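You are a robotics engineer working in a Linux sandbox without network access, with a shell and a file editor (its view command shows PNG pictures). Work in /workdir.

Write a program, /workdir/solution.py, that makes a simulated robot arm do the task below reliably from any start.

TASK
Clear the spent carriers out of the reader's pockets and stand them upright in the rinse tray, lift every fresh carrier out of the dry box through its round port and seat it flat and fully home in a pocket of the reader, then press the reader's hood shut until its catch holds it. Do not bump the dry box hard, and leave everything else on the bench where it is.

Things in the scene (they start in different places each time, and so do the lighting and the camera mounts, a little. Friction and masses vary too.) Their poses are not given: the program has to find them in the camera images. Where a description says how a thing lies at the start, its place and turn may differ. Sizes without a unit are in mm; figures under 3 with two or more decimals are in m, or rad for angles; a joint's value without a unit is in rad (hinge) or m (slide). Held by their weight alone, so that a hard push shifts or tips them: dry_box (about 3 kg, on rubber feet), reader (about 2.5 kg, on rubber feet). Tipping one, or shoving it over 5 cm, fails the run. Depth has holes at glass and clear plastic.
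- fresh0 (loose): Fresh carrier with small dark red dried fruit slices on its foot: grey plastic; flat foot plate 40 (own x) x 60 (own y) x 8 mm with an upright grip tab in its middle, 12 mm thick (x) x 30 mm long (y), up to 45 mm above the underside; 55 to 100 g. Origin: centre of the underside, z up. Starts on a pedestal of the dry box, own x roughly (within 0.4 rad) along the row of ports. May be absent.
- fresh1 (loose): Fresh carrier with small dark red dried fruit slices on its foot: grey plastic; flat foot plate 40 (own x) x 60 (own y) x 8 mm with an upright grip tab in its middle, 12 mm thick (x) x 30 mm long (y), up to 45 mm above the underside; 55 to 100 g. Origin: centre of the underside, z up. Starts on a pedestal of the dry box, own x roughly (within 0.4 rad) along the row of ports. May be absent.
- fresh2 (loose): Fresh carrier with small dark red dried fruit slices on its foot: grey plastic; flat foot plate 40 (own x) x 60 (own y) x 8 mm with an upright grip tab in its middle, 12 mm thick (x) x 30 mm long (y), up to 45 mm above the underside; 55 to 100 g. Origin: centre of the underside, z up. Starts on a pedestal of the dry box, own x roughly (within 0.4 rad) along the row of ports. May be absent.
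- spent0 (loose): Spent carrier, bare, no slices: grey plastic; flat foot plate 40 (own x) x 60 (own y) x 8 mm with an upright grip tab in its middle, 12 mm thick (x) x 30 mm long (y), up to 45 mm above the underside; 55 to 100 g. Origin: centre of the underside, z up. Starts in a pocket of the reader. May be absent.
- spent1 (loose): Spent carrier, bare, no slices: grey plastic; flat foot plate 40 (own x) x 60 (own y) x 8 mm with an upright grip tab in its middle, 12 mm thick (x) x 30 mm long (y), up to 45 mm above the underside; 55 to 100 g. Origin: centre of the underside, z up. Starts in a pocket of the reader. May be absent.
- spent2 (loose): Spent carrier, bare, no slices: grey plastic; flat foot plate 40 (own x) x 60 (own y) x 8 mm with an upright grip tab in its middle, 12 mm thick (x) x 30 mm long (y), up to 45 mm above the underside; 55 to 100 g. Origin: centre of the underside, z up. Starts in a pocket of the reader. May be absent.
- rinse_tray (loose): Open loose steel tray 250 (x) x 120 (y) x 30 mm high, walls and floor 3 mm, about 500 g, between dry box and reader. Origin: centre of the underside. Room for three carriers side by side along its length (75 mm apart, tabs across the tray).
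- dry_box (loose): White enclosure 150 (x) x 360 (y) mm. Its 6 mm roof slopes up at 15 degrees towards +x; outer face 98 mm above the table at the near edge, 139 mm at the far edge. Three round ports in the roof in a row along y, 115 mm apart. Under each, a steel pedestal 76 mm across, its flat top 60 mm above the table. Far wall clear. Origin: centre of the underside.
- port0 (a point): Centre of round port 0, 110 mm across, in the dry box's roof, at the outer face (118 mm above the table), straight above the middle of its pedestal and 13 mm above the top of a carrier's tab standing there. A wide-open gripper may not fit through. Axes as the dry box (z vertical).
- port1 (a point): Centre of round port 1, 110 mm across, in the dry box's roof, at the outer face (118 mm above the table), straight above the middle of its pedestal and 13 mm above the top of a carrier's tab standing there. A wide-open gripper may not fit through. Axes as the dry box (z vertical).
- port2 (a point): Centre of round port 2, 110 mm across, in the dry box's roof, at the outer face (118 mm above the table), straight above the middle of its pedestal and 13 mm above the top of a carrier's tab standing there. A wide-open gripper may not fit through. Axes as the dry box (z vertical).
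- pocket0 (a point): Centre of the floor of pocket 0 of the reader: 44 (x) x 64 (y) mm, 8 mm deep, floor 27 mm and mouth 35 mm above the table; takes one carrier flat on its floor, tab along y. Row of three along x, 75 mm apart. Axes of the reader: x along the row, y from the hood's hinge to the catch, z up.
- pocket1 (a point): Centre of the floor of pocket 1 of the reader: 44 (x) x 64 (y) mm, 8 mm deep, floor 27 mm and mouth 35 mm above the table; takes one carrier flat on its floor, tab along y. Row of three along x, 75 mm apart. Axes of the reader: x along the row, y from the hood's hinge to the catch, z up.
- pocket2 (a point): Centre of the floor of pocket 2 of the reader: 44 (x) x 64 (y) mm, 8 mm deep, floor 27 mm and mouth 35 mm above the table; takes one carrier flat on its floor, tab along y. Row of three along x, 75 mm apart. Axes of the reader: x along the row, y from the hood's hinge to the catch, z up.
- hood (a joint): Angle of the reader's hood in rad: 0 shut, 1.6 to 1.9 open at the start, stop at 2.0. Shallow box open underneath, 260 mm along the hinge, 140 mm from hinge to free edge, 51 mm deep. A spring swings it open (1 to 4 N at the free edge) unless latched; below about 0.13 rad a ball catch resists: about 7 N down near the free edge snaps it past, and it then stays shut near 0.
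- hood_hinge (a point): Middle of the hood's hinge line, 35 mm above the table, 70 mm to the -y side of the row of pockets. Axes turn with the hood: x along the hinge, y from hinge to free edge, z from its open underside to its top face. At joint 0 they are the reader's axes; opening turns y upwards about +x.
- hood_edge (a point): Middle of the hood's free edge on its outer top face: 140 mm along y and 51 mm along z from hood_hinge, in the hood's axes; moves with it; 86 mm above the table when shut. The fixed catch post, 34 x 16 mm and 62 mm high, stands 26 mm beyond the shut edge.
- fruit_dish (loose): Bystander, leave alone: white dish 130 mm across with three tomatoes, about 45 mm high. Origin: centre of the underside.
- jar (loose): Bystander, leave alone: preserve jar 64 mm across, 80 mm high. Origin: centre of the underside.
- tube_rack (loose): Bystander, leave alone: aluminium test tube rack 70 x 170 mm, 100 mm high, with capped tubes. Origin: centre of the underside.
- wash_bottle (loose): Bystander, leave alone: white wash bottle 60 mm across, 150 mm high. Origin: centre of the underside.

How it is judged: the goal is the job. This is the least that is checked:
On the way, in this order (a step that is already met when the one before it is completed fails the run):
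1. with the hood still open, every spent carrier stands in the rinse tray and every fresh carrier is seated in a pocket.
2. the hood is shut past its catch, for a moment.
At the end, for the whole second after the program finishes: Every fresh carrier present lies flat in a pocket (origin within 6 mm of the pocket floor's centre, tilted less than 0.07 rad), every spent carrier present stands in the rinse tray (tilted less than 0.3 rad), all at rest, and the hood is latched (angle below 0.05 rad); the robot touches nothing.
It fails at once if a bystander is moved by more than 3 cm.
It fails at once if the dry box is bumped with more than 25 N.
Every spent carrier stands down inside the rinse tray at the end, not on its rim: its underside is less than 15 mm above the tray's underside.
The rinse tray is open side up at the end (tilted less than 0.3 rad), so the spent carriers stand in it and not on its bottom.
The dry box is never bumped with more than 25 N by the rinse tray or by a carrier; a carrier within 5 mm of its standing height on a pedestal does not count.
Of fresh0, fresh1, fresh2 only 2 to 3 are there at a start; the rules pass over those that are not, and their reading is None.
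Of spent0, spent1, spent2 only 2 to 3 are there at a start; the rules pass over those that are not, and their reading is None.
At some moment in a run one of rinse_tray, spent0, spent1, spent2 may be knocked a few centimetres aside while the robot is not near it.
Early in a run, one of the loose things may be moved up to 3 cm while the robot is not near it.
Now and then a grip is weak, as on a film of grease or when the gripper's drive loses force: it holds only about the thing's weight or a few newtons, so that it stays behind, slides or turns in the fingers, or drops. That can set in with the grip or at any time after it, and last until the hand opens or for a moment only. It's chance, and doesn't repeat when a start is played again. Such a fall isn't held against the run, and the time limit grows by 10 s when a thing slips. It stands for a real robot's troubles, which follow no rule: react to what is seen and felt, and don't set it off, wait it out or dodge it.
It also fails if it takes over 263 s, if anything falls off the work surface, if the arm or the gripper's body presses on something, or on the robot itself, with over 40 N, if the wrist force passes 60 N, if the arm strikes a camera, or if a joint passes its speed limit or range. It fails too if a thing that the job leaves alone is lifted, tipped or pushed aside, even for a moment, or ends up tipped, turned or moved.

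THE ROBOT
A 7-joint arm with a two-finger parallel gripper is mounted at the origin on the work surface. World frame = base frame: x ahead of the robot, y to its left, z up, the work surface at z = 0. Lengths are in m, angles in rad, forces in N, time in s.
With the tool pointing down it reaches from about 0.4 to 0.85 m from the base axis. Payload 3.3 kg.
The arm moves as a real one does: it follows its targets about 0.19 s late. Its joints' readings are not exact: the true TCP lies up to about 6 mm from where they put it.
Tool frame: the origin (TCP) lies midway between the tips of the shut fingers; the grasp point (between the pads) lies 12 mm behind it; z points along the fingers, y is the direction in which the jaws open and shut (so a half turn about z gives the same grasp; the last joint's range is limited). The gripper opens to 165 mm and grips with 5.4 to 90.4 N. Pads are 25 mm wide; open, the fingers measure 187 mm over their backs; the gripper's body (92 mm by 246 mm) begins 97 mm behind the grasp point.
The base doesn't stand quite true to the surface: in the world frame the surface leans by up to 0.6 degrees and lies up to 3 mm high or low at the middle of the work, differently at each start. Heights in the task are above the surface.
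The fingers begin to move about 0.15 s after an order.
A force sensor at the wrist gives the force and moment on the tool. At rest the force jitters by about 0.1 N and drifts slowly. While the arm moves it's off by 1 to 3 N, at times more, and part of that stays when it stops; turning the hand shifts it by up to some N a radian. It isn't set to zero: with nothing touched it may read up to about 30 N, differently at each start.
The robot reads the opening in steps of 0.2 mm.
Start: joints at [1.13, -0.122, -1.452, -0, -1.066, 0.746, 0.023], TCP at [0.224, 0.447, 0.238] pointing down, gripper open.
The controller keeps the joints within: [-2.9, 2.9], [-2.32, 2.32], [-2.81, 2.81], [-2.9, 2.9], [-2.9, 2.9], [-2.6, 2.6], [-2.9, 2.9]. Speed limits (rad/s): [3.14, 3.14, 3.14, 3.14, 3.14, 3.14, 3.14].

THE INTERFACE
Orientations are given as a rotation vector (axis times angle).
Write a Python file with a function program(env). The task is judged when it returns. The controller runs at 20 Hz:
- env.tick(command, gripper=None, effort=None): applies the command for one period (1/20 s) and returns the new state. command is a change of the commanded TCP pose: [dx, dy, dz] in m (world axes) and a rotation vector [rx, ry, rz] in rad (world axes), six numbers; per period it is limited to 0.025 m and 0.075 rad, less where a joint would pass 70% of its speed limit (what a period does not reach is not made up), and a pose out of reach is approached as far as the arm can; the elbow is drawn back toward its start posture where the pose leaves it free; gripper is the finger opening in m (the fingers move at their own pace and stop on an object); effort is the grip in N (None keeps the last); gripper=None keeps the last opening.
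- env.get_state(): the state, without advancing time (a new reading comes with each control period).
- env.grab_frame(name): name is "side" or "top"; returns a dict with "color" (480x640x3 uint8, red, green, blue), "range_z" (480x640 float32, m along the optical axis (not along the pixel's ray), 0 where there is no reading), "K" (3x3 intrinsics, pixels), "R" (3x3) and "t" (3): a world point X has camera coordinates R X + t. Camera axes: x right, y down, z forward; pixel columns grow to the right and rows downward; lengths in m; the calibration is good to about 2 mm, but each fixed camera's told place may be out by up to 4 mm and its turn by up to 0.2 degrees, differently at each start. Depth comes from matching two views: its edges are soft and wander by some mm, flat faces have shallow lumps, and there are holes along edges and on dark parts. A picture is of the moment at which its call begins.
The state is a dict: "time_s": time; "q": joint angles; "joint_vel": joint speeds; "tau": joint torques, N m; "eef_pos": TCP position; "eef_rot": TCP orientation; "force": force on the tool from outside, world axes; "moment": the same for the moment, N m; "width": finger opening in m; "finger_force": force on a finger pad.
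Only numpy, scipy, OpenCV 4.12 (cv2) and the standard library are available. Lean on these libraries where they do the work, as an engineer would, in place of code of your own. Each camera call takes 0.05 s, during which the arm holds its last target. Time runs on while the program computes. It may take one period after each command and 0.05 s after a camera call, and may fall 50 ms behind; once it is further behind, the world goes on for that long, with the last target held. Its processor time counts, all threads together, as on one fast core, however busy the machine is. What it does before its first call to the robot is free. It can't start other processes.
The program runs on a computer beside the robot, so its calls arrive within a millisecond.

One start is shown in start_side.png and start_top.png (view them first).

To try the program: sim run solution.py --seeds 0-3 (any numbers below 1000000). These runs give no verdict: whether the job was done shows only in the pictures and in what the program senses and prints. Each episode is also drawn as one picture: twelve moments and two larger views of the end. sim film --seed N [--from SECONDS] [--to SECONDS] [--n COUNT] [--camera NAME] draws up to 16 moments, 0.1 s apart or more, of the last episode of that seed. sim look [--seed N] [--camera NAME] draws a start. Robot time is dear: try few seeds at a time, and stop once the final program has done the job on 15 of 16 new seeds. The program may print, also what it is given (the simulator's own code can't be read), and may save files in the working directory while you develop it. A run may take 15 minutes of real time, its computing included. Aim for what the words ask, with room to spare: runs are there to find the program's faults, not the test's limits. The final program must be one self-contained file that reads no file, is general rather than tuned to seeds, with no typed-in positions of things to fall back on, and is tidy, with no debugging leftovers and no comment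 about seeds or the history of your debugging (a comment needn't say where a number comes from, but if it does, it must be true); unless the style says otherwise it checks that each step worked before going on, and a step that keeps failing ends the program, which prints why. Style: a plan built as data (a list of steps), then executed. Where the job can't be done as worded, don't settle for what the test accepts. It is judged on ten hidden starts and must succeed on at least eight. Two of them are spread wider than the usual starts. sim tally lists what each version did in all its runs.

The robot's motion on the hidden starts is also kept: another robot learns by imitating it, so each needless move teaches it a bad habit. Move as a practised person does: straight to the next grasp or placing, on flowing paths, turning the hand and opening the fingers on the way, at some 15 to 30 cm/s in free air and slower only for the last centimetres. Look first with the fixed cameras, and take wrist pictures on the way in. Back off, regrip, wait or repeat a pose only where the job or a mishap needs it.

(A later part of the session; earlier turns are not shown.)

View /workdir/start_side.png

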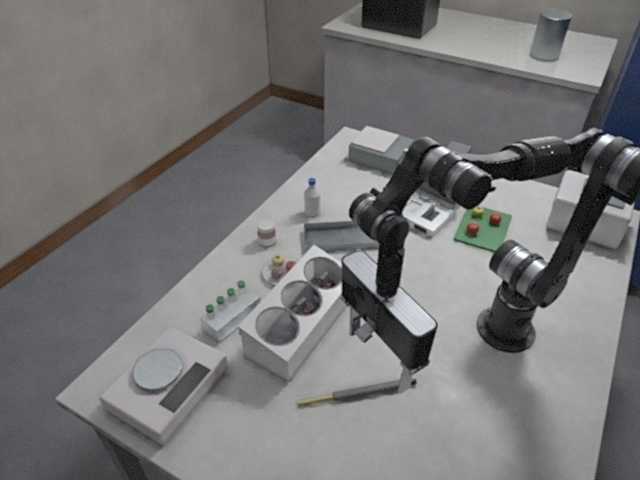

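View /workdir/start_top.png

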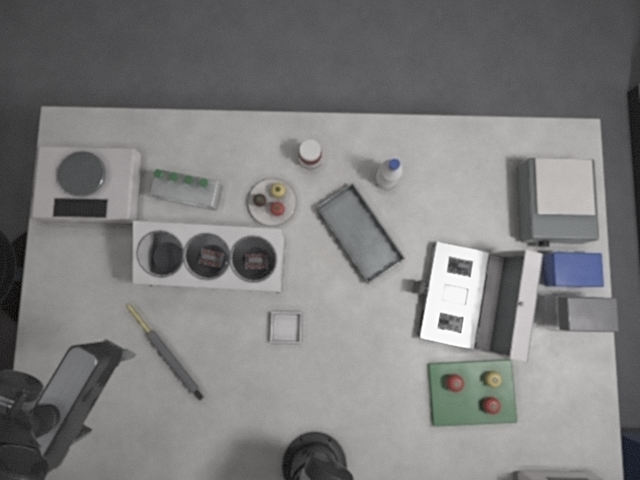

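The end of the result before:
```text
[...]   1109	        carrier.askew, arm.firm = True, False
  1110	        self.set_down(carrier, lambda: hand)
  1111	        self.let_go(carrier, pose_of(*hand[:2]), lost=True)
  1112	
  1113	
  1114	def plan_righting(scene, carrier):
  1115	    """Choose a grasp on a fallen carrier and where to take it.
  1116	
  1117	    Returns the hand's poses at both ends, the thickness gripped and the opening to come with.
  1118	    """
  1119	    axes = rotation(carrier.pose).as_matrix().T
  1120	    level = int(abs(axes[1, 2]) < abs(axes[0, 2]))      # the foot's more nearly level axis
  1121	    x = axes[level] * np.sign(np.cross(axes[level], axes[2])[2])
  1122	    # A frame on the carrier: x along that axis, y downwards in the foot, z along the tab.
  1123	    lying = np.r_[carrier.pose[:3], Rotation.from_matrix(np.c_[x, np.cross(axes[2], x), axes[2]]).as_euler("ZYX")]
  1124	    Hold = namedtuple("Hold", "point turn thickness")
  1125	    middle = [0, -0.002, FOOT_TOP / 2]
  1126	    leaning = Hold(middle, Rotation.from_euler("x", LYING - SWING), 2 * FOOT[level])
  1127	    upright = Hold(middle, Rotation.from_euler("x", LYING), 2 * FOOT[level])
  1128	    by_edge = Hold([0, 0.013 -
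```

```bash
cd /workdir && cat -n solution.py | sed -n '298,378p;1125,1250p'; cat go.py fin.py tr2.py; python3 fin.py 112
```

View /workdir/m0.png

```text
   298	
   299	
   300	# A fixture is found by where the height map is (+) and is not (-) within a band of heights.
   301	Shape = namedtuple("Shape", "pattern half band min_score refine")
   302	FIXTURES = {
   303	    "dry box": Shape(box_pattern, BOX, (0.093, 0.145), 0.40, refine_box),
   304	    "tray": Shape(tray_pattern, TRAY, (0.008, 0.035), 0.45, None),
   305	    "reader": Shape(reader_pattern, DECK, (0.024, 0.080), 0.70, refine_reader),
   306	}
   307	
   308	
   309	def refine_on_pedestal(view, pose):
   310	    """Fit the outlines of a carrier's foot and tab, which stand out best in the red channel."""
   311	    model = np.array([np.concatenate([rect_sides(FOOT, FOOT_TOP, grow), rect_sides(TAB, TAB_TOP, grow)])
   312	                      for grow in (-0.002, 0.002)])
   313	    return refine(pose, model, edge_contrast(view, view.colour[..., 0]), 0.002, 0.1)
   314	
   315	
   316	def find_tabs(view):
   317	    """Poses of upright carriers, going by the narrow tabs that stick up from their surroundings."""
   318	    relief = cv2.morphologyEx(view.height, cv2.MORPH_TOPHAT, disc(6))
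   319	    mask = (relief > 0.018) & (view.height > 0.025) & ~view.hidden
   320	    count, labels, stats, _ = cv2.connectedComponentsWithStats(mask.astype(np.uint8), connectivity=4)
   321	    tabs = []
   322	    for label in range(1, count):
   323	        u, v, w, h, area = stats[label]
   324	        if 20 <= area <= 200:
   325	            patch = np.s_[v:v + h, u:u + w]
   326	            p = view.points[patch][labels[patch] == label]
   327	            top = np.percentile(p[:, 2], 85)
   328	            p = p[p[:, 2] > top - 0.012, :2]
   329	            if len(p) >= 12:
   330	                spread, axes = np.linalg.eigh(np.cov(p.T))
   331	                if spread[0] < 0.007 ** 2 and 0.004 ** 2 < spread[1] < 0.014 ** 2:
   332	                    tabs.append(pose_of(*p.mean(0), top - TAB_TOP, np.arctan2(axes[1, 0], axes[0, 0])))
   333	    return tabs
   334	
   335	
   336	def any_tab_at(tabs, place):
   337	    return any(np.linalg.norm(tab[:2] - place[:2]) < 0.037 and abs(tab[2] - place[2]) < 0.012 for tab in tabs)
   338	
   339	
   340	def fit_carrier(view, points, floor):
   341	    """The pose, in any attitude, of a carrier that explains the points; returns misfit and pose.
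   342	
   343	    The carrier may neither fill space that the camera sees through nor sink below the `floor` map.
   344	    """
   345	    seen = cv2.dilate(view.height, disc(1))
   346	    points = points[::len(points) // 150 + 1]
   347	
   348	    def residuals(pose):
   349	        turn = rotation(pose).as_matrix()
   350	        model = CARRIER_POINTS @ turn.T + pose[:3]
   351	        return np.r_[carrier_distance((points - pose[:3]) @ turn),
   352	                     np.maximum(model[:, 2] - view.sample(seen, model), 0) / 2,
   353	                     np.maximum(floor[cells_of(model)] - model[:, 2], 0)]
   354	
   355	    def solve(pose, effort):
   356	        return least_squares(residuals, pose, x_scale=[0.01] * 3 + [0.4] * 3, loss="soft_l1", f_scale=0.002,
   357	                             max_nfev=effort, gtol=None, ftol=1e-3)
   358	
   359	    starts = [pose_of(yaw=yaw, pitch=pitch, roll=roll) for yaw in np.arange(8) * np.pi / 4
   360	              for pitch, roll in ((0.2, 0.2), (1.9, 0), (0, 1.9))]
   361	    fits = [solve(np.r_[points.mean(0) - to_bench(s, [0, 0, 0.012]) - [0, 0, 0.006], s[3:]], 6) for s in starts]
   362	    best = min((solve(f.x, 25) for f in sorted(fits, key=lambda f: f.cost)[:5]), key=lambda f: f.cost)
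   363	    return np.sqrt(2 * best.cost / len(points)), np.r_[best.x[:3], rotation(best.x).as_euler("ZYX")]
   364	
   365	
   366	def hood_point(angle, along, out):
   367	    """(y, z) in the reader's frame of a point given in the hood's own y and z."""
   368	    c, s = np.cos(angle), np.sin(angle)
   369	    return HINGE + [along * c - out * s, along * s + out * c]
   370	
   371	
   372	@dataclass(eq=False)
   373	class Carrier:
   374	    name: str
   375	    fresh: bool
   376	    pose: np.ndarray
   377	    seated: bool = False        # known to lie on a pocket's floor
   378	    held: bool = False
  1125	    middle = [0, -0.002, FOOT_TOP / 2]
  1126	    leaning = Hold(middle, Rotation.from_euler("x", LYING - SWING), 2 * FOOT[level])
  1127	    upright = Hold(middle, Rotation.from_euler("x", LYING), 2 * FOOT[level])
  1128	    by_edge = Hold([0, 0.013 - FOOT[1 - level], FOOT_TOP / 2], Rotation.from_euler("XZ", [np.pi / 2] * 2), FOOT_TOP)
  1129	    options = [(leaning, 0), (by_edge, 0), *((upright, cant) for cant in CANTS)]
  1130	
  1131	    def hand_on(frame, hold):
  1132	        return compose(frame, hold.point, hold.turn)
  1133	
  1134	    for (hold, cant), gap, lift in product(options, (0.024, 0.016), (0, 0.005)):
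  1135	        plain = hand_on(lying, hold) + pose_of(z=lift, pitch=cant)
  1136	        grasp = within_wrist_range(plain)
  1137	        if tilt_of(grasp) < 1.25 * SWING and scene.hand_fits(grasp, hold.thickness + gap, carrier):
  1138	            break
  1139	    else:
  1140	        raise Mishap("there is no room for the fingers")
  1141	
  1142	    load = to_local(lying, to_bench(carrier.pose, CARRIER_POINTS))
  1143	    for spot, turn in product(scene.bare_spots(carrier.pose, 0.065), sorted(np.arange(-2.4, 2.5, 0.4), key=abs)):
  1144	        there = pose_of(*spot, lying[3] + turn, 0, 2 * SWING * (hold is leaning) - LYING)
  1145	        there[2] -= to_bench(there, load)[:, 2].min()
  1146	        hand = within_wrist_range(hand_on(there, hold))
  1147	        same_way_round = np.cos((hand - hand_on(there, hold) - grasp + plain)[3]) > 0
  1148	        ahead = [] if hold is leaning else [hand_on(there, leaning) + pose_of(yaw=yaw) for yaw in (-0.12, 0.12)]
  1149	        lowered = [within_wrist_range(h - pose_of(z=0.004)) for h in [hand, *ahead]]
  1150	        if same_way_round and all(scene.hand_fits(h, 2 * FOOT[level] + 0.03, carrier) for h in lowered):
  1151	            return grasp, hand, hold.thickness, hold.thickness + gap
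  1152	    raise Mishap("there is no room on the table")
  1153	
  1154	
  1155	# ---------------------------------------------------------------- the plan
  1156	
  1157	Step = namedtuple("Step", "action carrier")
  1158	
  1159	
  1160	def make_plan(scene):
  1161	    """The steps that are left: spent carriers out, fresh carriers in, hood shut.
  1162	
  1163	    While something is amiss the plan is just the step that puts it right, as the rest depends on it.
  1164	    """
  1165	    if scene.latched:
  1166	        return []
  1167	    if scene.in_doubt:
  1168	        return [Step(Job.look_again, None)]
  1169	    left = sorted((c for c in scene.carriers if not scene.is_done(c)), key=lambda c: c.fresh)
  1170	    repairs = ([Step(Job.park if c.fresh or tilt_of(c.pose) > FALLEN else Job.stand_in_tray, c) for c in left if c.held]
  1171	               + [Step(Job.search, c) for c in left if c.lost]
  1172	               + [Step(Job.stand_up, c) for c in left if tilt_of(c.pose) > FALLEN])
  1173	    if repairs:
  1174	        return repairs[:1]
  1175	    plan = []
  1176	    for carrier in left:
  1177	        plan += [Step(Job.pick, carrier), Step(Job.seat_in_pocket if carrier.fresh else Job.stand_in_tray, carrier)]
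  1178	    return plan + [Step(Job.shut_hood, None)]
  1179	
  1180	
  1181	def execute(job):
  1182	    """Work through the plan; plan the rest anew after a mishap or when the bench has changed."""
  1183	    plan, attempts, reason = make_plan(job.scene), Counter(), None
  1184	    while plan:
  1185	        step = plan.pop(0)
  1186	        label = step.action.__name__ + (f" ({step.carrier.name})" if step.carrier else "")
  1187	        attempts[step] += 1
  1188	        if attempts[step] > MAX_ATTEMPTS:
  1189	            raise Mishap(f"{label} keeps failing; last trouble: {reason}")
  1190	        try:
  1191	            step.action(job, step.carrier)
  1192	            if step.action is Job.search:
  1193	                del attempts[step]
  1194	            if step.action is Job.pick:
  1195	                continue                # with a carrier in the hand, its placing comes next in any case
  1196	        except Mishap as mishap:
  1197	            reason = mishap
  1198	            print(f"{job.arm.time:.1f} s: {label}: {mishap}")
  1199	            job.take_stock(step, mishap)
  1200	        plan = make_plan(job.scene)
  1201	
  1202	
  1203	def program(env):
  1204	    try:
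  1205	        execute(Job(env))
  1206	        print("done: carriers swapped and hood latched")
  1207	    except Mishap as mishap:
  1208	        print(f"stopped: {mishap}")
import sys,subprocess,re,os
open('dev.py','w').write(open('solution.py').read()+open('wrap.txt').read()+(open(sys.argv[2]).read() if len(sys.argv)>2 else ''))
t=subprocess.run(['sim','run','dev.py','--seeds',sys.argv[1]],capture_output=True,text=True);t=t.stdout+t.stderr;open('all.log','a').write(t)
for b in re.split(r'\n(?=seed \d+:)',t):
    m=re.search(r'seed (\d+):.*?(/workdir/data/\S+pkl)',b,re.S)
    if m and os.path.exists(m[2]):
        import pickle
        l,n,e=pickle.load(open(m[2],'rb')); fs=[m[2]+'.%d'%i for i in range(n)]
        pickle.dump((l,[pickle.load(open(f,'rb')) for f in fs],e),open(f'data/r{m[1]}.pkl','wb')); [os.remove(f) for f in fs+[m[2]]]
print('\n'.join(re.sub(r'peaks \(.*?\):','',l) for l in t.split('\n') if 'pkl' not in l and 'printed' not in l))
from off import *
import sys
ims=[]
for s in sys.argv[1:]:
    log,fr,ev=pickle.load(open(f'data/r{s}.pkl','rb')); tops=[f for f in fr[:-2] if f[0]=='top']
    a=cv2.resize(tops[-1][2]['color'][160:370,250:510,::-1],None,fx=2.2,fy=2.2,interpolation=cv2.INTER_CUBIC)
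    b=cv2.resize(fr[-1][2]['color'][120:330,290:470,::-1],None,fx=2.2,fy=2.2,interpolation=cv2.INTER_CUBIC)
    im=np.hstack([a,b]);cv2.putText(im,s,(5,25),0,1,(0,0,255),2);ims.append(im)
sheet(ims,2)
from off2 import *
np.set_printoptions(precision=1,floatmode='fixed')
for a in sys.argv[1:]:
    s,k=map(int,a.split(','));log,fr,ev=pickle.load(open(f'data/r{s}.pkl','rb'));j=start(fr);t0=[t for t,n in ev if n=='slide_into_corner'][k];t1=[t for t,n in ev if n=='lay_flat'][k];print(a,t0,t1);f0=None
    for st,g,e,p in log:
        if t0-.4<st['time_s']<t1+1.1:
            j.arm.target=p;j.arm.read(st)
            if f0 is None:f0=j.arm.force;pk=min(j.scene.pockets(),key=lambda q:np.linalg.norm((q-p)[:2])).copy();pk[3]=p[3]
            if st['time_s']>t0+.3: print('%.2f'%st['time_s'],(S.to_local(pk,j.corner_of(p)[:3])-[.022,.032,0])*1e3,(S.to_local(pk,j.corner_of(j.arm.pose)[:3])-[.022,.032,0])*1e3,S.rotation(pk).inv().apply(j.arm.force-f0),((j.arm.pose-pk)[3:]*1e3).astype(int))
```

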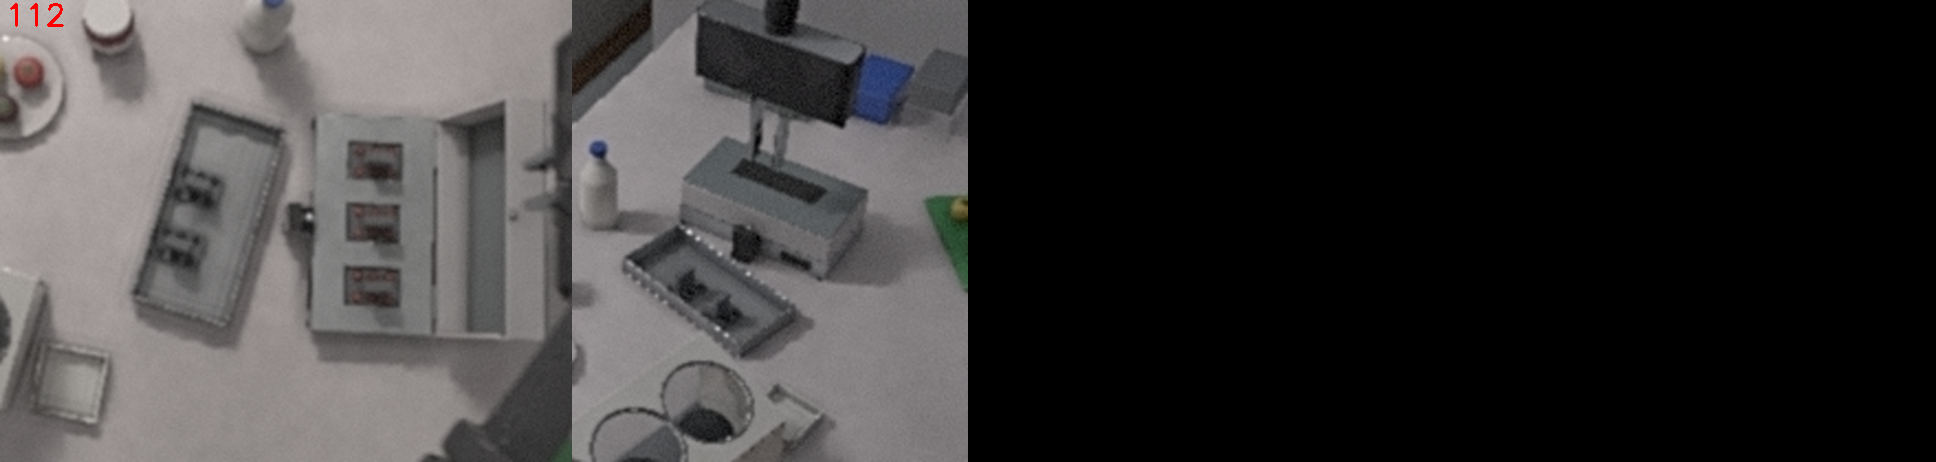

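```bash
cd /workdir && python3 tr2.py 112,2 114,0; cat wrap.txt; cat odd.txt; tail -30 all.log
```

```text
112,2 64.2167 66.9667
64.57 [-16.1  -6.0   6.1] [-16.7 -11.2   6.2] [ 1.7 -1.8  5.5] [   0  161 -119]
64.62 [-16.1  -5.0   6.1] [-16.7 -11.2   6.2] [ 2.0 -1.7  5.0] [   0  161 -119]
64.67 [-16.1  -4.0   6.2] [-16.9 -11.2   6.2] [ 2.4 -1.3  4.5] [   2  160 -119]
64.72 [-16.1  -3.0   6.2] [-17.1 -11.0   6.3] [ 0.7 -4.3  3.5] [   3  160 -120]
64.77 [-16.1  -2.0   6.2] [-17.4  -9.4   6.4] [-0.0 -1.5  2.0] [   2  161 -119]
64.82 [-16.1  -1.0   6.2] [-17.4  -7.7   6.4] [ 0.3 -0.8  1.0] [   2  161 -118]
64.87 [-16.1   0.0   6.3] [-17.1  -5.8   6.4] [ 0.3 -0.4  0.5] [   1  161 -117]
64.92 [-16.1   1.0   6.3] [-16.5  -3.7   6.4] [-0.5 -0.7  0.3] [   1  159 -115]
64.97 [-16.1   2.0   6.3] [-15.9  -1.6   6.4] [ 0.2 -0.9  0.1] [   1  159 -114]
65.02 [-16.1   3.0   6.3] [-15.6   0.3   6.6] [ 0.2 -0.5 -0.0] [   0  159 -114]
65.07 [-16.1   4.0   6.3] [-15.2   2.1   6.7] [ 0.3 -0.5 -0.1] [   0  158 -114]
65.12 [-16.1   5.0   6.3] [-14.9   3.9   6.9] [ 0.1 -0.2 -0.2] [  -2  158 -114]
65.17 [-16.1   6.0   6.3] [-14.9   4.9   7.0] [-0.0 -0.3 -0.0] [  -2  159 -114]
65.22 [-16.1   7.0   6.2] [-15.2   5.3   7.2] [-0.2 -0.6  0.1] [  -1  159 -115]
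65.27 [-16.1   8.0   6.1] [-15.4   5.8   7.3] [ 0.1 -0.5  0.1] [  -1  159 -115]
65.32 [-16.1   9.0   6.0] [-15.5   6.3   7.3] [-0.1 -0.5  0.1] [  -1  159 -115]
65.37 [-16.1  10.0   5.9] [-15.6   7.0   7.3] [-0.1 -0.3  0.3] [   0  159 -116]
65.42 [-16.1  11.0   5.8] [-15.7   7.6   7.2] [ 0.1 -0.6  0.2] [   0  159 -116]
65.47 [-16.1  12.0   5.7] [-15.7   8.3   7.2] [ 0.0 -0.4  0.3] [   0  159 -116]
65.52 [-16.1  13.0   5.6] [-15.9   8.3   7.1] [ 0.5 -1.1  0.3] [   0  159 -118]
65.57 [-16.1  14.0   5.5] [-16.1   8.3   7.0] [ 0.6 -1.5  0.3] [   0  159 -119]
65.62 [-16.1  15.0   5.4] [-16.6   8.3   6.8] [ 0.7 -1.5  0.4] [   2  159 -119]
65.67 [-16.1  16.0   5.4] [-17.4   8.2   6.7] [-0.7 -3.6  0.0] [   3  160 -119]
65.72 [-16.1  17.0   5.3] [-17.4   8.6   6.7] [-0.2 -5.2  1.1] [   3  160 -121]
65.77 [-16.1   7.1   5.3] [-17.4   8.7   6.7] [-0.1 -7.1  2.2] [   3  159 -122]
65.82 [-15.1   7.1   5.3] [-17.4   8.7   6.7] [ 0.6 -6.1  1.9] [   2  159 -122]
65.87 [-14.1   7.1   5.2] [-17.5   8.4   6.7] [ 0.9 -2.9  0.7] [   2  159 -122]
65.92 [-13.1   7.1   5.2] [-17.5   8.4   6.7] [ 0.5 -2.3  0.7] [   1  160 -120]
65.97 [-12.1   7.1   5.1] [-17.4   8.3   6.7] [-0.4 -1.8  0.4] [   0  161 -118]
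66.02 [-11.1   7.1   5.1] [-17.1   8.3   6.8] [-1.1 -1.6  0.3] [   0  163 -117]
66.07 [-10.1   7.1   5.0] [-16.3   8.3   6.8] [-0.7 -1.3  0.3] [   0  163 -116]
66.12 [-9.1  7.1  5.0] [-14.8   8.2   6.7] [-0.3 -0.7  0.2] [   0  162 -115]
66.17 [-8.1  7.1  5.0] [-13.1   8.2   6.5] [-0.0 -0.9  0.4] [   0  161 -114]
66.22 [-7.1  7.1  5.0] [-11.6   8.1   6.3] [-0.3 -0.9 -0.3] [   1  160 -113]
66.27 [-6.1  7.1  5.0] [-10.2   8.1   6.3] [-0.2 -0.9 -0.1] [   1  159 -113]
66.32 [-5.1  7.1  5.1] [-9.0  8.1  6.3] [-0.2 -0.3  0.1] [   1  159 -113]
66.37 [-4.1  7.1  5.1] [-7.9  8.0  6.3] [-0.3 -0.3  0.2] [   1  159 -113]
66.42 [-3.1  7.1  5.2] [-6.8  7.9  6.3] [-0.2 -0.5  0.0] [   1  159 -113]
66.47 [-2.1  7.1  5.2] [-5.8  7.7  6.4] [-0.1 -0.6  0.0] [   1  159 -114]
66.52 [-1.1  7.1  5.3] [-4.8  7.6  6.4] [-0.1 -0.5 -0.2] [   0  159 -114]
66.57 [-0.1  7.1  5.3] [-3.8  7.5  6.5] [ 0.1 -0.3 -0.0] [   0  160 -115]
66.62 [0.9 7.1 5.3] [-2.8  7.4  6.6] [ 0.2 -0.4  0.1] [   0  160 -115]
66.67 [1.9 7.1 5.3] [-1.8  7.3  6.6] [-0.1 -0.6  0.0] [   0  160 -115]
66.72 [2.9 7.1 5.3] [-1.1  7.3  6.7] [-1.3 -0.5 -0.3] [   1  161 -115]
66.77 [3.9 7.1 5.3] [-1.2  7.4  6.8] [-1.3 -0.3 -0.3] [   3  163 -114]
66.82 [4.9 7.1 5.2] [-1.1  7.4  6.9] [-1.3 -0.3 -0.4] [   2  165 -113]
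66.87 [5.9 7.1 5.2] [-1.0  7.3  7.1] [-2.8  0.3 -0.8] [   2  167 -114]
66.92 [6.9 7.1 5.1] [-0.8  7.1  7.3] [-4.4 -0.2 -1.1] [   1  168 -114]
66.97 [-2.1  7.1  5.1] [-0.6  7.1  7.5] [-6.5 -0.4 -2.8] [   1  170 -114]
67.02 [-2.1  7.1  5.1] [-0.6  7.1  7.6] [-6.4 -0.1 -1.1] [   1  170 -114]
67.07 [-2.1  7.1  5.1] [-0.8  7.1  7.5] [-3.7  0.4  0.8] [   0  169 -114]
67.12 [-2.1  7.1  5.1] [-0.7  7.2  7.5] [-3.6 -1.6  1.2] [  -1  163 -113]
67.17 [-2.1  7.1  5.1] [-0.7  7.3  7.4] [-3.8 -2.0  1.4] [  -3  154 -109]
67.22 [-2.1  7.1  5.1] [-0.7  7.7  7.3] [-3.1 -1.6  1.2] [  -3  141 -101]
67.27 [-2.1  7.1  5.1] [-0.8  8.0  7.1] [-2.4 -1.7  2.3] [ -3 124 -89]
67.32 [-2.1  7.1  5.1] [-1.0  7.9  7.0] [-1.4 -0.9  2.0] [ -2 103 -74]
67.37 [-2.1  7.1  5.1] [-1.0  7.6  6.7] [-1.2  0.7  1.1] [  0  80 -58]
67.42 [-2.1  7.1  5.1] [-1.2  7.0  6.3] [-1.6  0.9  0.9] [  0  58 -41]
67.47 [-2.3  7.2  4.3] [-1.2  5.5  5.9] [-1.3 -2.3  0.5] [  2  38 -29]
67.52 [-2.4  7.0  3.6] [-1.2  5.1  5.6] [-0.6 -0.2  0.2] [  2  24 -18]
67.57 [-2.5  7.0  2.8] [-1.2  5.1  5.4] [-0.1 -0.5 -0.0] [  2  14 -11]
67.62 [-2.5  7.0  2.1] [-1.3  5.4  5.0] [ 0.5 -0.4  0.2] [ 1  8 -6]
67.67 [-2.4  7.0  1.3] [-1.3  5.7  4.6] [-0.1 -0.1  0.3] [ 1  4 -2]
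67.72 [-2.4  7.0  0.6] [-1.2  5.8  4.4] [-0.0 -0.8  4.0] [0 1 0]
67.77 [-2.4  7.0  3.4] [-1.2  5.9  4.5] [-0.2 -0.8  6.0] [0 0 0]
67.82 [-2.4  7.0  3.4] [-1.2  5.8  4.5] [-0.2 -1.0  5.1] [ 0 -1  0]
67.87 [-2.4  7.0  3.4] [-1.2  5.8  4.6] [ 0.1 -1.0  3.7] [ 0 -1  0]
67.92 [-2.4  7.0  3.4] [-1.2  5.8  4.6] [ 0.2 -1.2  3.4] [ 0 -2  1]
67.97 [-2.4  7.0  3.4] [-1.2  6.3  4.4] [ 0.3 -0.1  1.0] [ 0 -2  2]
68.02 [-2.4  7.0  3.4] [-1.1  6.8  4.2] [ 0.3 -0.1  1.2] [ 0 -2  2]
114,0 36.4417 38.2917
36.74 [-8.0 -8.0  2.3] [ -7.9 -11.5   2.6] [-0.1  0.2  7.6] [   2  160 -117]
36.79 [-8.0 -7.0  2.3] [ -7.9 -11.4   2.6] [-0.2 -1.0  7.3] [   2  160 -117]
36.84 [-8.0 -6.0  2.4] [ -7.9 -11.3   2.6] [-0.2 -2.2  7.0] [   1  160 -118]
36.89 [-8.0 -5.0  2.4] [ -7.9 -11.2   2.6] [-0.1 -3.2  6.7] [   1  160 -119]
36.94 [-8.0 -4.0  2.4] [ -7.9 -11.2   2.7] [-0.5 -3.3  6.2] [   1  160 -121]
36.99 [-8.0 -3.0  2.5] [ -7.9 -11.2   2.7] [-0.4 -3.5  5.3] [   0  160 -122]
37.04 [-8.0 -2.0  2.5] [ -7.8 -10.6   2.7] [ 0.5 -4.0  5.0] [   0  160 -123]
37.09 [-8.0 -1.0  2.5] [-7.6 -9.1  2.7] [ 1.3 -3.4  5.5] [   0  159 -123]
37.14 [-8.0 -0.0  2.5] [-7.5 -7.4  2.7] [ 1.5 -3.9  5.7] [   0  159 -122]
37.19 [-8.0  1.0  2.5] [-7.5 -5.7  2.7] [ 1.4 -3.7  5.9] [   0  159 -121]
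37.24 [-8.0  2.0  2.5] [-7.6 -3.8  2.7] [ 1.9 -3.4  5.3] [   0  159 -120]
37.29 [-8.0  3.0  2.5] [-7.7 -1.8  2.7] [ 2.0 -3.4  4.7] [   0  159 -118]
37.34 [-8.0  4.0  2.5] [-7.8 -1.3  2.9] [ 1.9 -8.1  2.8] [  -4  159 -120]
37.39 [-8.0 -2.7  2.5] [-7.8 -1.2  2.9] [  1.8 -10.0   2.1] [  -4  159 -121]
37.44 [-7.0 -2.7  2.5] [-7.8 -1.3  2.9] [ 1.9 -9.0  1.6] [  -5  159 -122]
37.49 [-6.0 -2.7  2.5] [-7.8 -1.4  2.9] [ 1.8 -6.0  0.3] [  -4  159 -121]
37.54 [-5.0 -2.7  2.4] [-7.8 -1.4  3.0] [ 0.8 -4.6 -1.1] [  -3  159 -120]
37.59 [-4.0 -2.7  2.4] [-7.8 -1.4  3.2] [ 0.1 -4.1 -1.2] [  -2  160 -119]
37.64 [-3.0 -2.7  2.4] [-7.7 -1.4  3.3] [-0.6 -4.2 -1.6] [  -1  162 -118]
37.69 [-2.0 -2.7  2.3] [-7.7 -1.4  3.3] [-1.4 -4.2 -1.4] [   0  163 -118]
37.74 [-1.0 -2.7  2.2] [-7.5 -1.3  3.4] [-1.9 -4.1 -1.2] [   2  165 -117]
37.79 [-0.0 -2.7  2.1] [-7.3 -1.3  3.5] [-2.2 -4.1 -1.0] [   2  167 -116]
37.84 [ 1.0 -2.7  2.0] [-7.0 -1.3  3.6] [-2.2 -4.0 -1.0] [   2  169 -116]
37.89 [ 2.0 -2.7  1.9] [-6.2 -1.3  3.7] [-3.8 -4.1  0.4] [   1  169 -116]
37.94 [ 3.0 -2.7  1.7] [-4.4 -1.3  3.7] [-2.9 -4.2  0.6] [   1  168 -115]
37.99 [ 4.0 -2.7  1.6] [-2.6 -1.3  3.7] [-2.8 -4.4  0.8] [   1  166 -115]
38.04 [ 5.0 -2.7  1.5] [-0.8 -1.3  3.7] [-3.0 -3.9  0.5] [   1  165 -115]
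38.09 [ 6.0 -2.7  1.3] [ 0.6 -1.3  3.6] [-3.1 -3.7  1.2] [   1  164 -115]
38.14 [ 7.0 -2.7  1.2] [ 0.6 -1.4  3.4] [-5.2 -3.5  3.1] [   0  166 -115]
38.19 [ 8.0 -2.7  1.1] [ 0.6 -1.4  3.4] [-6.3 -3.5  4.0] [   0  168 -115]
38.24 [ 9.0 -2.7  1.1] [ 0.7 -1.4  3.4] [-7.6 -3.4  5.0] [   0  170 -115]
38.29 [-0.5 -2.7  1.1] [ 0.9 -0.7  3.2] [-8.0 -1.4  4.5] [   0  172 -114]
38.34 [-0.5 -2.7  1.1] [ 0.8 -0.3  2.9] [-7.7 -0.9  3.0] [   0  172 -113]
38.39 [-0.5 -2.7  1.1] [ 0.7 -0.1  2.9] [-5.4 -0.9  2.7] [   0  170 -112]
38.44 [-0.5 -2.7  1.1] [0.7 0.1 2.9] [-3.9 -1.1  2.6] [   0  164 -110]
38.49 [-0.5 -2.7  1.1] [0.7 0.5 2.8] [-3.9 -0.9  3.0] [   1  155 -104]
38.54 [-0.5 -2.7  1.1] [0.7 1.1 2.7] [-3.5 -0.9  3.3] [  3 141 -95]
38.59 [-0.5 -2.7  1.1] [0.8 2.3 2.7] [-2.7  1.1  3.4] [  6 123 -82]
38.64 [-0.5 -2.7  1.1] [0.9 2.5 2.8] [-3.0  0.0  1.9] [  6 102 -67]
38.69 [-0.5 -2.7  1.1] [1.0 2.4 2.8] [-3.0  0.5  1.0] [  6  80 -50]
38.74 [-0.5 -2.7  1.1] [1.1 2.2 3.0] [-2.0  1.3  0.5] [  6  58 -34]
38.79 [-0.7 -2.6  0.3] [1.3 1.3 3.1] [-1.2  0.9 -0.2] [  4  38 -20]
38.84 [-0.9 -2.5 -0.4] [ 1.4 -0.6  3.2] [-1.5 -3.1  0.0] [  1  24 -12]
38.89 [-1.0 -2.9 -1.2] [ 1.4 -0.9  3.2] [-0.7 -0.2  0.5] [ 0 13 -5]
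38.94 [-1.1 -2.9 -1.9] [ 1.4 -1.0  2.7] [-0.4 -0.5  0.4] [ 0  7 -1]
38.99 [-1.2 -3.0 -2.7] [ 1.4 -1.3  2.1] [ 0.1 -0.2  0.7] [0 2 0]
39.04 [-1.1 -3.1 -3.4] [ 1.1 -1.5  1.3] [0.0 0.0 0.5] [0 0 1]
39.09 [-1.1 -3.1 -4.2] [ 0.8 -1.7  0.5] [0.3 0.1 2.4] [0 0 2]
39.14 [-1.1 -3.1 -4.9] [ 0.8 -1.9  0.0] [-0.1  0.1  3.3] [ 0 -1  3]
39.19 [-1.1 -3.1 -2.1] [ 0.8 -2.0 -0.6] [0.2 0.1 3.2] [ 0 -2  3]
39.24 [-1.1 -3.1 -2.1] [ 0.8 -2.2 -1.1] [0.1 0.3 2.6] [ 0 -2  3]
39.29 [-1.1 -3.1 -2.1] [ 0.8 -2.2 -1.2] [0.1 0.3 1.0] [ 0 -3  3]
39.34 [-1.1 -3.1 -2.1] [ 0.8 -2.3 -1.1] [ 0.1 -0.0  0.4] [ 0 -3  3]

import pickle as _pk
_program=program
class _Env:
    def __init__(s,e): s.e=e;s.log=[];s.frames=[];s.ev=[];s.job=None
    def get_state(s): return s.e.get_state()
    def tick(s,c,gripper=None,effort=None):
        if '_hook' in globals(): c,gripper,effort=_hook(s,c,gripper,effort)
        st=s.e.tick(c,gripper=gripper,effort=effort); s.log.append((st,gripper,effort,s.job.arm.target.copy() if s.job else np.zeros(6))); return st
    def grab_frame(s,n):
        f=s.e.grab_frame(n); s.frames.append((n,s.e.get_state(),f)); return f
def _trace(name):
    f=getattr(Job,name)
    def g(self,*a,**k):
        E=self.arm.env;E.job=self;t=self.arm.time;E.ev.append((t,name)); name in('park','search','stand_up') and print('  %.1f'%t,name); r=f(self,*a,**k)
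        if name=='seat_in_pocket': print('  %.1f-%.1f seat'%(t,self.arm.time),'aim',np.round(to_local(self.scene.reader*[0,0,0,1,1,1],self.aim[:3])*1e3,1),'seat',np.round(to_local(self.scene.reader*[0,0,0,1,1,1],self.seat_aim[:3])*1e3,1))
        if name in('slide_into_corner','lay_flat'): print('     ',name,round(self.corner_of(self.arm.pose)[2]*1e3-27,1),np.round(self.arm.force-a[-2 if name[0]=='s' else 0],1))
        return r
    g.__name__=name; setattr(Job,name,g)
for _n in ('pick','close_on_tab','stand_in_tray','seat_in_pocket','slide_into_corner','lay_flat','shut_hood','take_hold','park','search','stand_up'): hasattr(Job,_n) and _trace(_n)
def program(env):
    E=_Env(env)
    try: _program(E)
    finally:
        E.grab_frame('top');E.grab_frame('side')
        n='/workdir/data/r_%.6f.pkl'%E.frames[0][2]['t'][0]; _pk.dump((E.log,len(E.frames),E.ev),open(n,'wb')); print(n)
        for i,f in enumerate(E.frames): _pk.dump(f,open(n+'.%d'%i,'wb'))

MAX_YAW=0.35
_G={'todo':{False,True},'on':False}
_t=_Env.tick
def _tick(E,c,gripper=None,effort=None):
    j=E.job; held=[k for k in j.scene.carriers if k.held] if j else []
    if held and held[0].fresh in _G['todo']: _G['todo'].remove(held[0].fresh); _G['on']=True
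    if _G['on'] and j.arm.pose[2]-j.gripped_at[2]>.026: _G['on']=False; st=dict(_t(E,c,0.,effort)); st['width']=.003; return st
    if not _G['on']: return _t(E,c,gripper,effort)
    st=dict(_t(E,c,.016,effort)); st.update(width=.0117,finger_force=55.); return st
_Env.tick=_tick
      25.5-32.7 seat aim [4.1 0.  0. ] seat [ 3.4 -3.3  0. ]
          slide_into_corner 2.6 [-7.9  3.9  8. ]
          lay_flat 1.5 [-1.8  1.3  8.2]
      36.6-44.0 seat aim [4.1 0.  0. ] seat [ 3.4 -4.2  0. ]
          slide_into_corner 3.3 [-7.9  3.7  8. ]
          lay_flat 1.1 [-2.3  1.3  7.8]
      48.5-56.8 seat aim [4.1 0.  0. ] seat [ 3.4 -3.4  0. ]
    done: carriers swapped and hood latched
    /workdir/data/r_0.017534.pkl
seed 117: ran (56.78 s, 0.28 s of it while the program computed)
  peaks (forces smoothed over 0.04 s; joint_speed as a share of its limit): {'wrist_N': 11.51, 'joint_speed': 0.35}
  printed:
    17.1 s: seat_in_pocket (fresh carrier from port 0): the grip went weak
          slide_into_corner 1.6 [-6.4 -0.9  1.2]
          lay_flat 0.2 [-1.3  1.  10. ]
      19.8-26.6 seat aim [-0.1  0.   0. ] seat [ 0.6 -3.2  0. ]
          slide_into_corner 1.7 [-7.   0.1  1.4]
          lay_flat 1.0 [-1.7  0.   7.5]
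      30.3-37.5 seat aim [-0.1  0.   0. ] seat [ 0.8 -4.2  0. ]
          slide_into_corner 1.7 [-8.5  1.7  5. ]
          lay_flat 1.0 [-1.6 -0.2  7. ]
      41.6-49.2 seat aim [-0.1  0.   0. ] seat [ 1.1 -3.   0. ]
    the tray has moved
    done: carriers swapped and hood latched
    /workdir/data/r_0.017342.pkl
seed 114 drawn, picture: /workdir/pics/film_86_114.png
seed 115 drawn, picture: /workdir/pics/film_86_115.png
seed 116 drawn, picture: /workdir/pics/film_86_116.png
seed 117 drawn, picture: /workdir/pics/film_86_117.png
4 run
```

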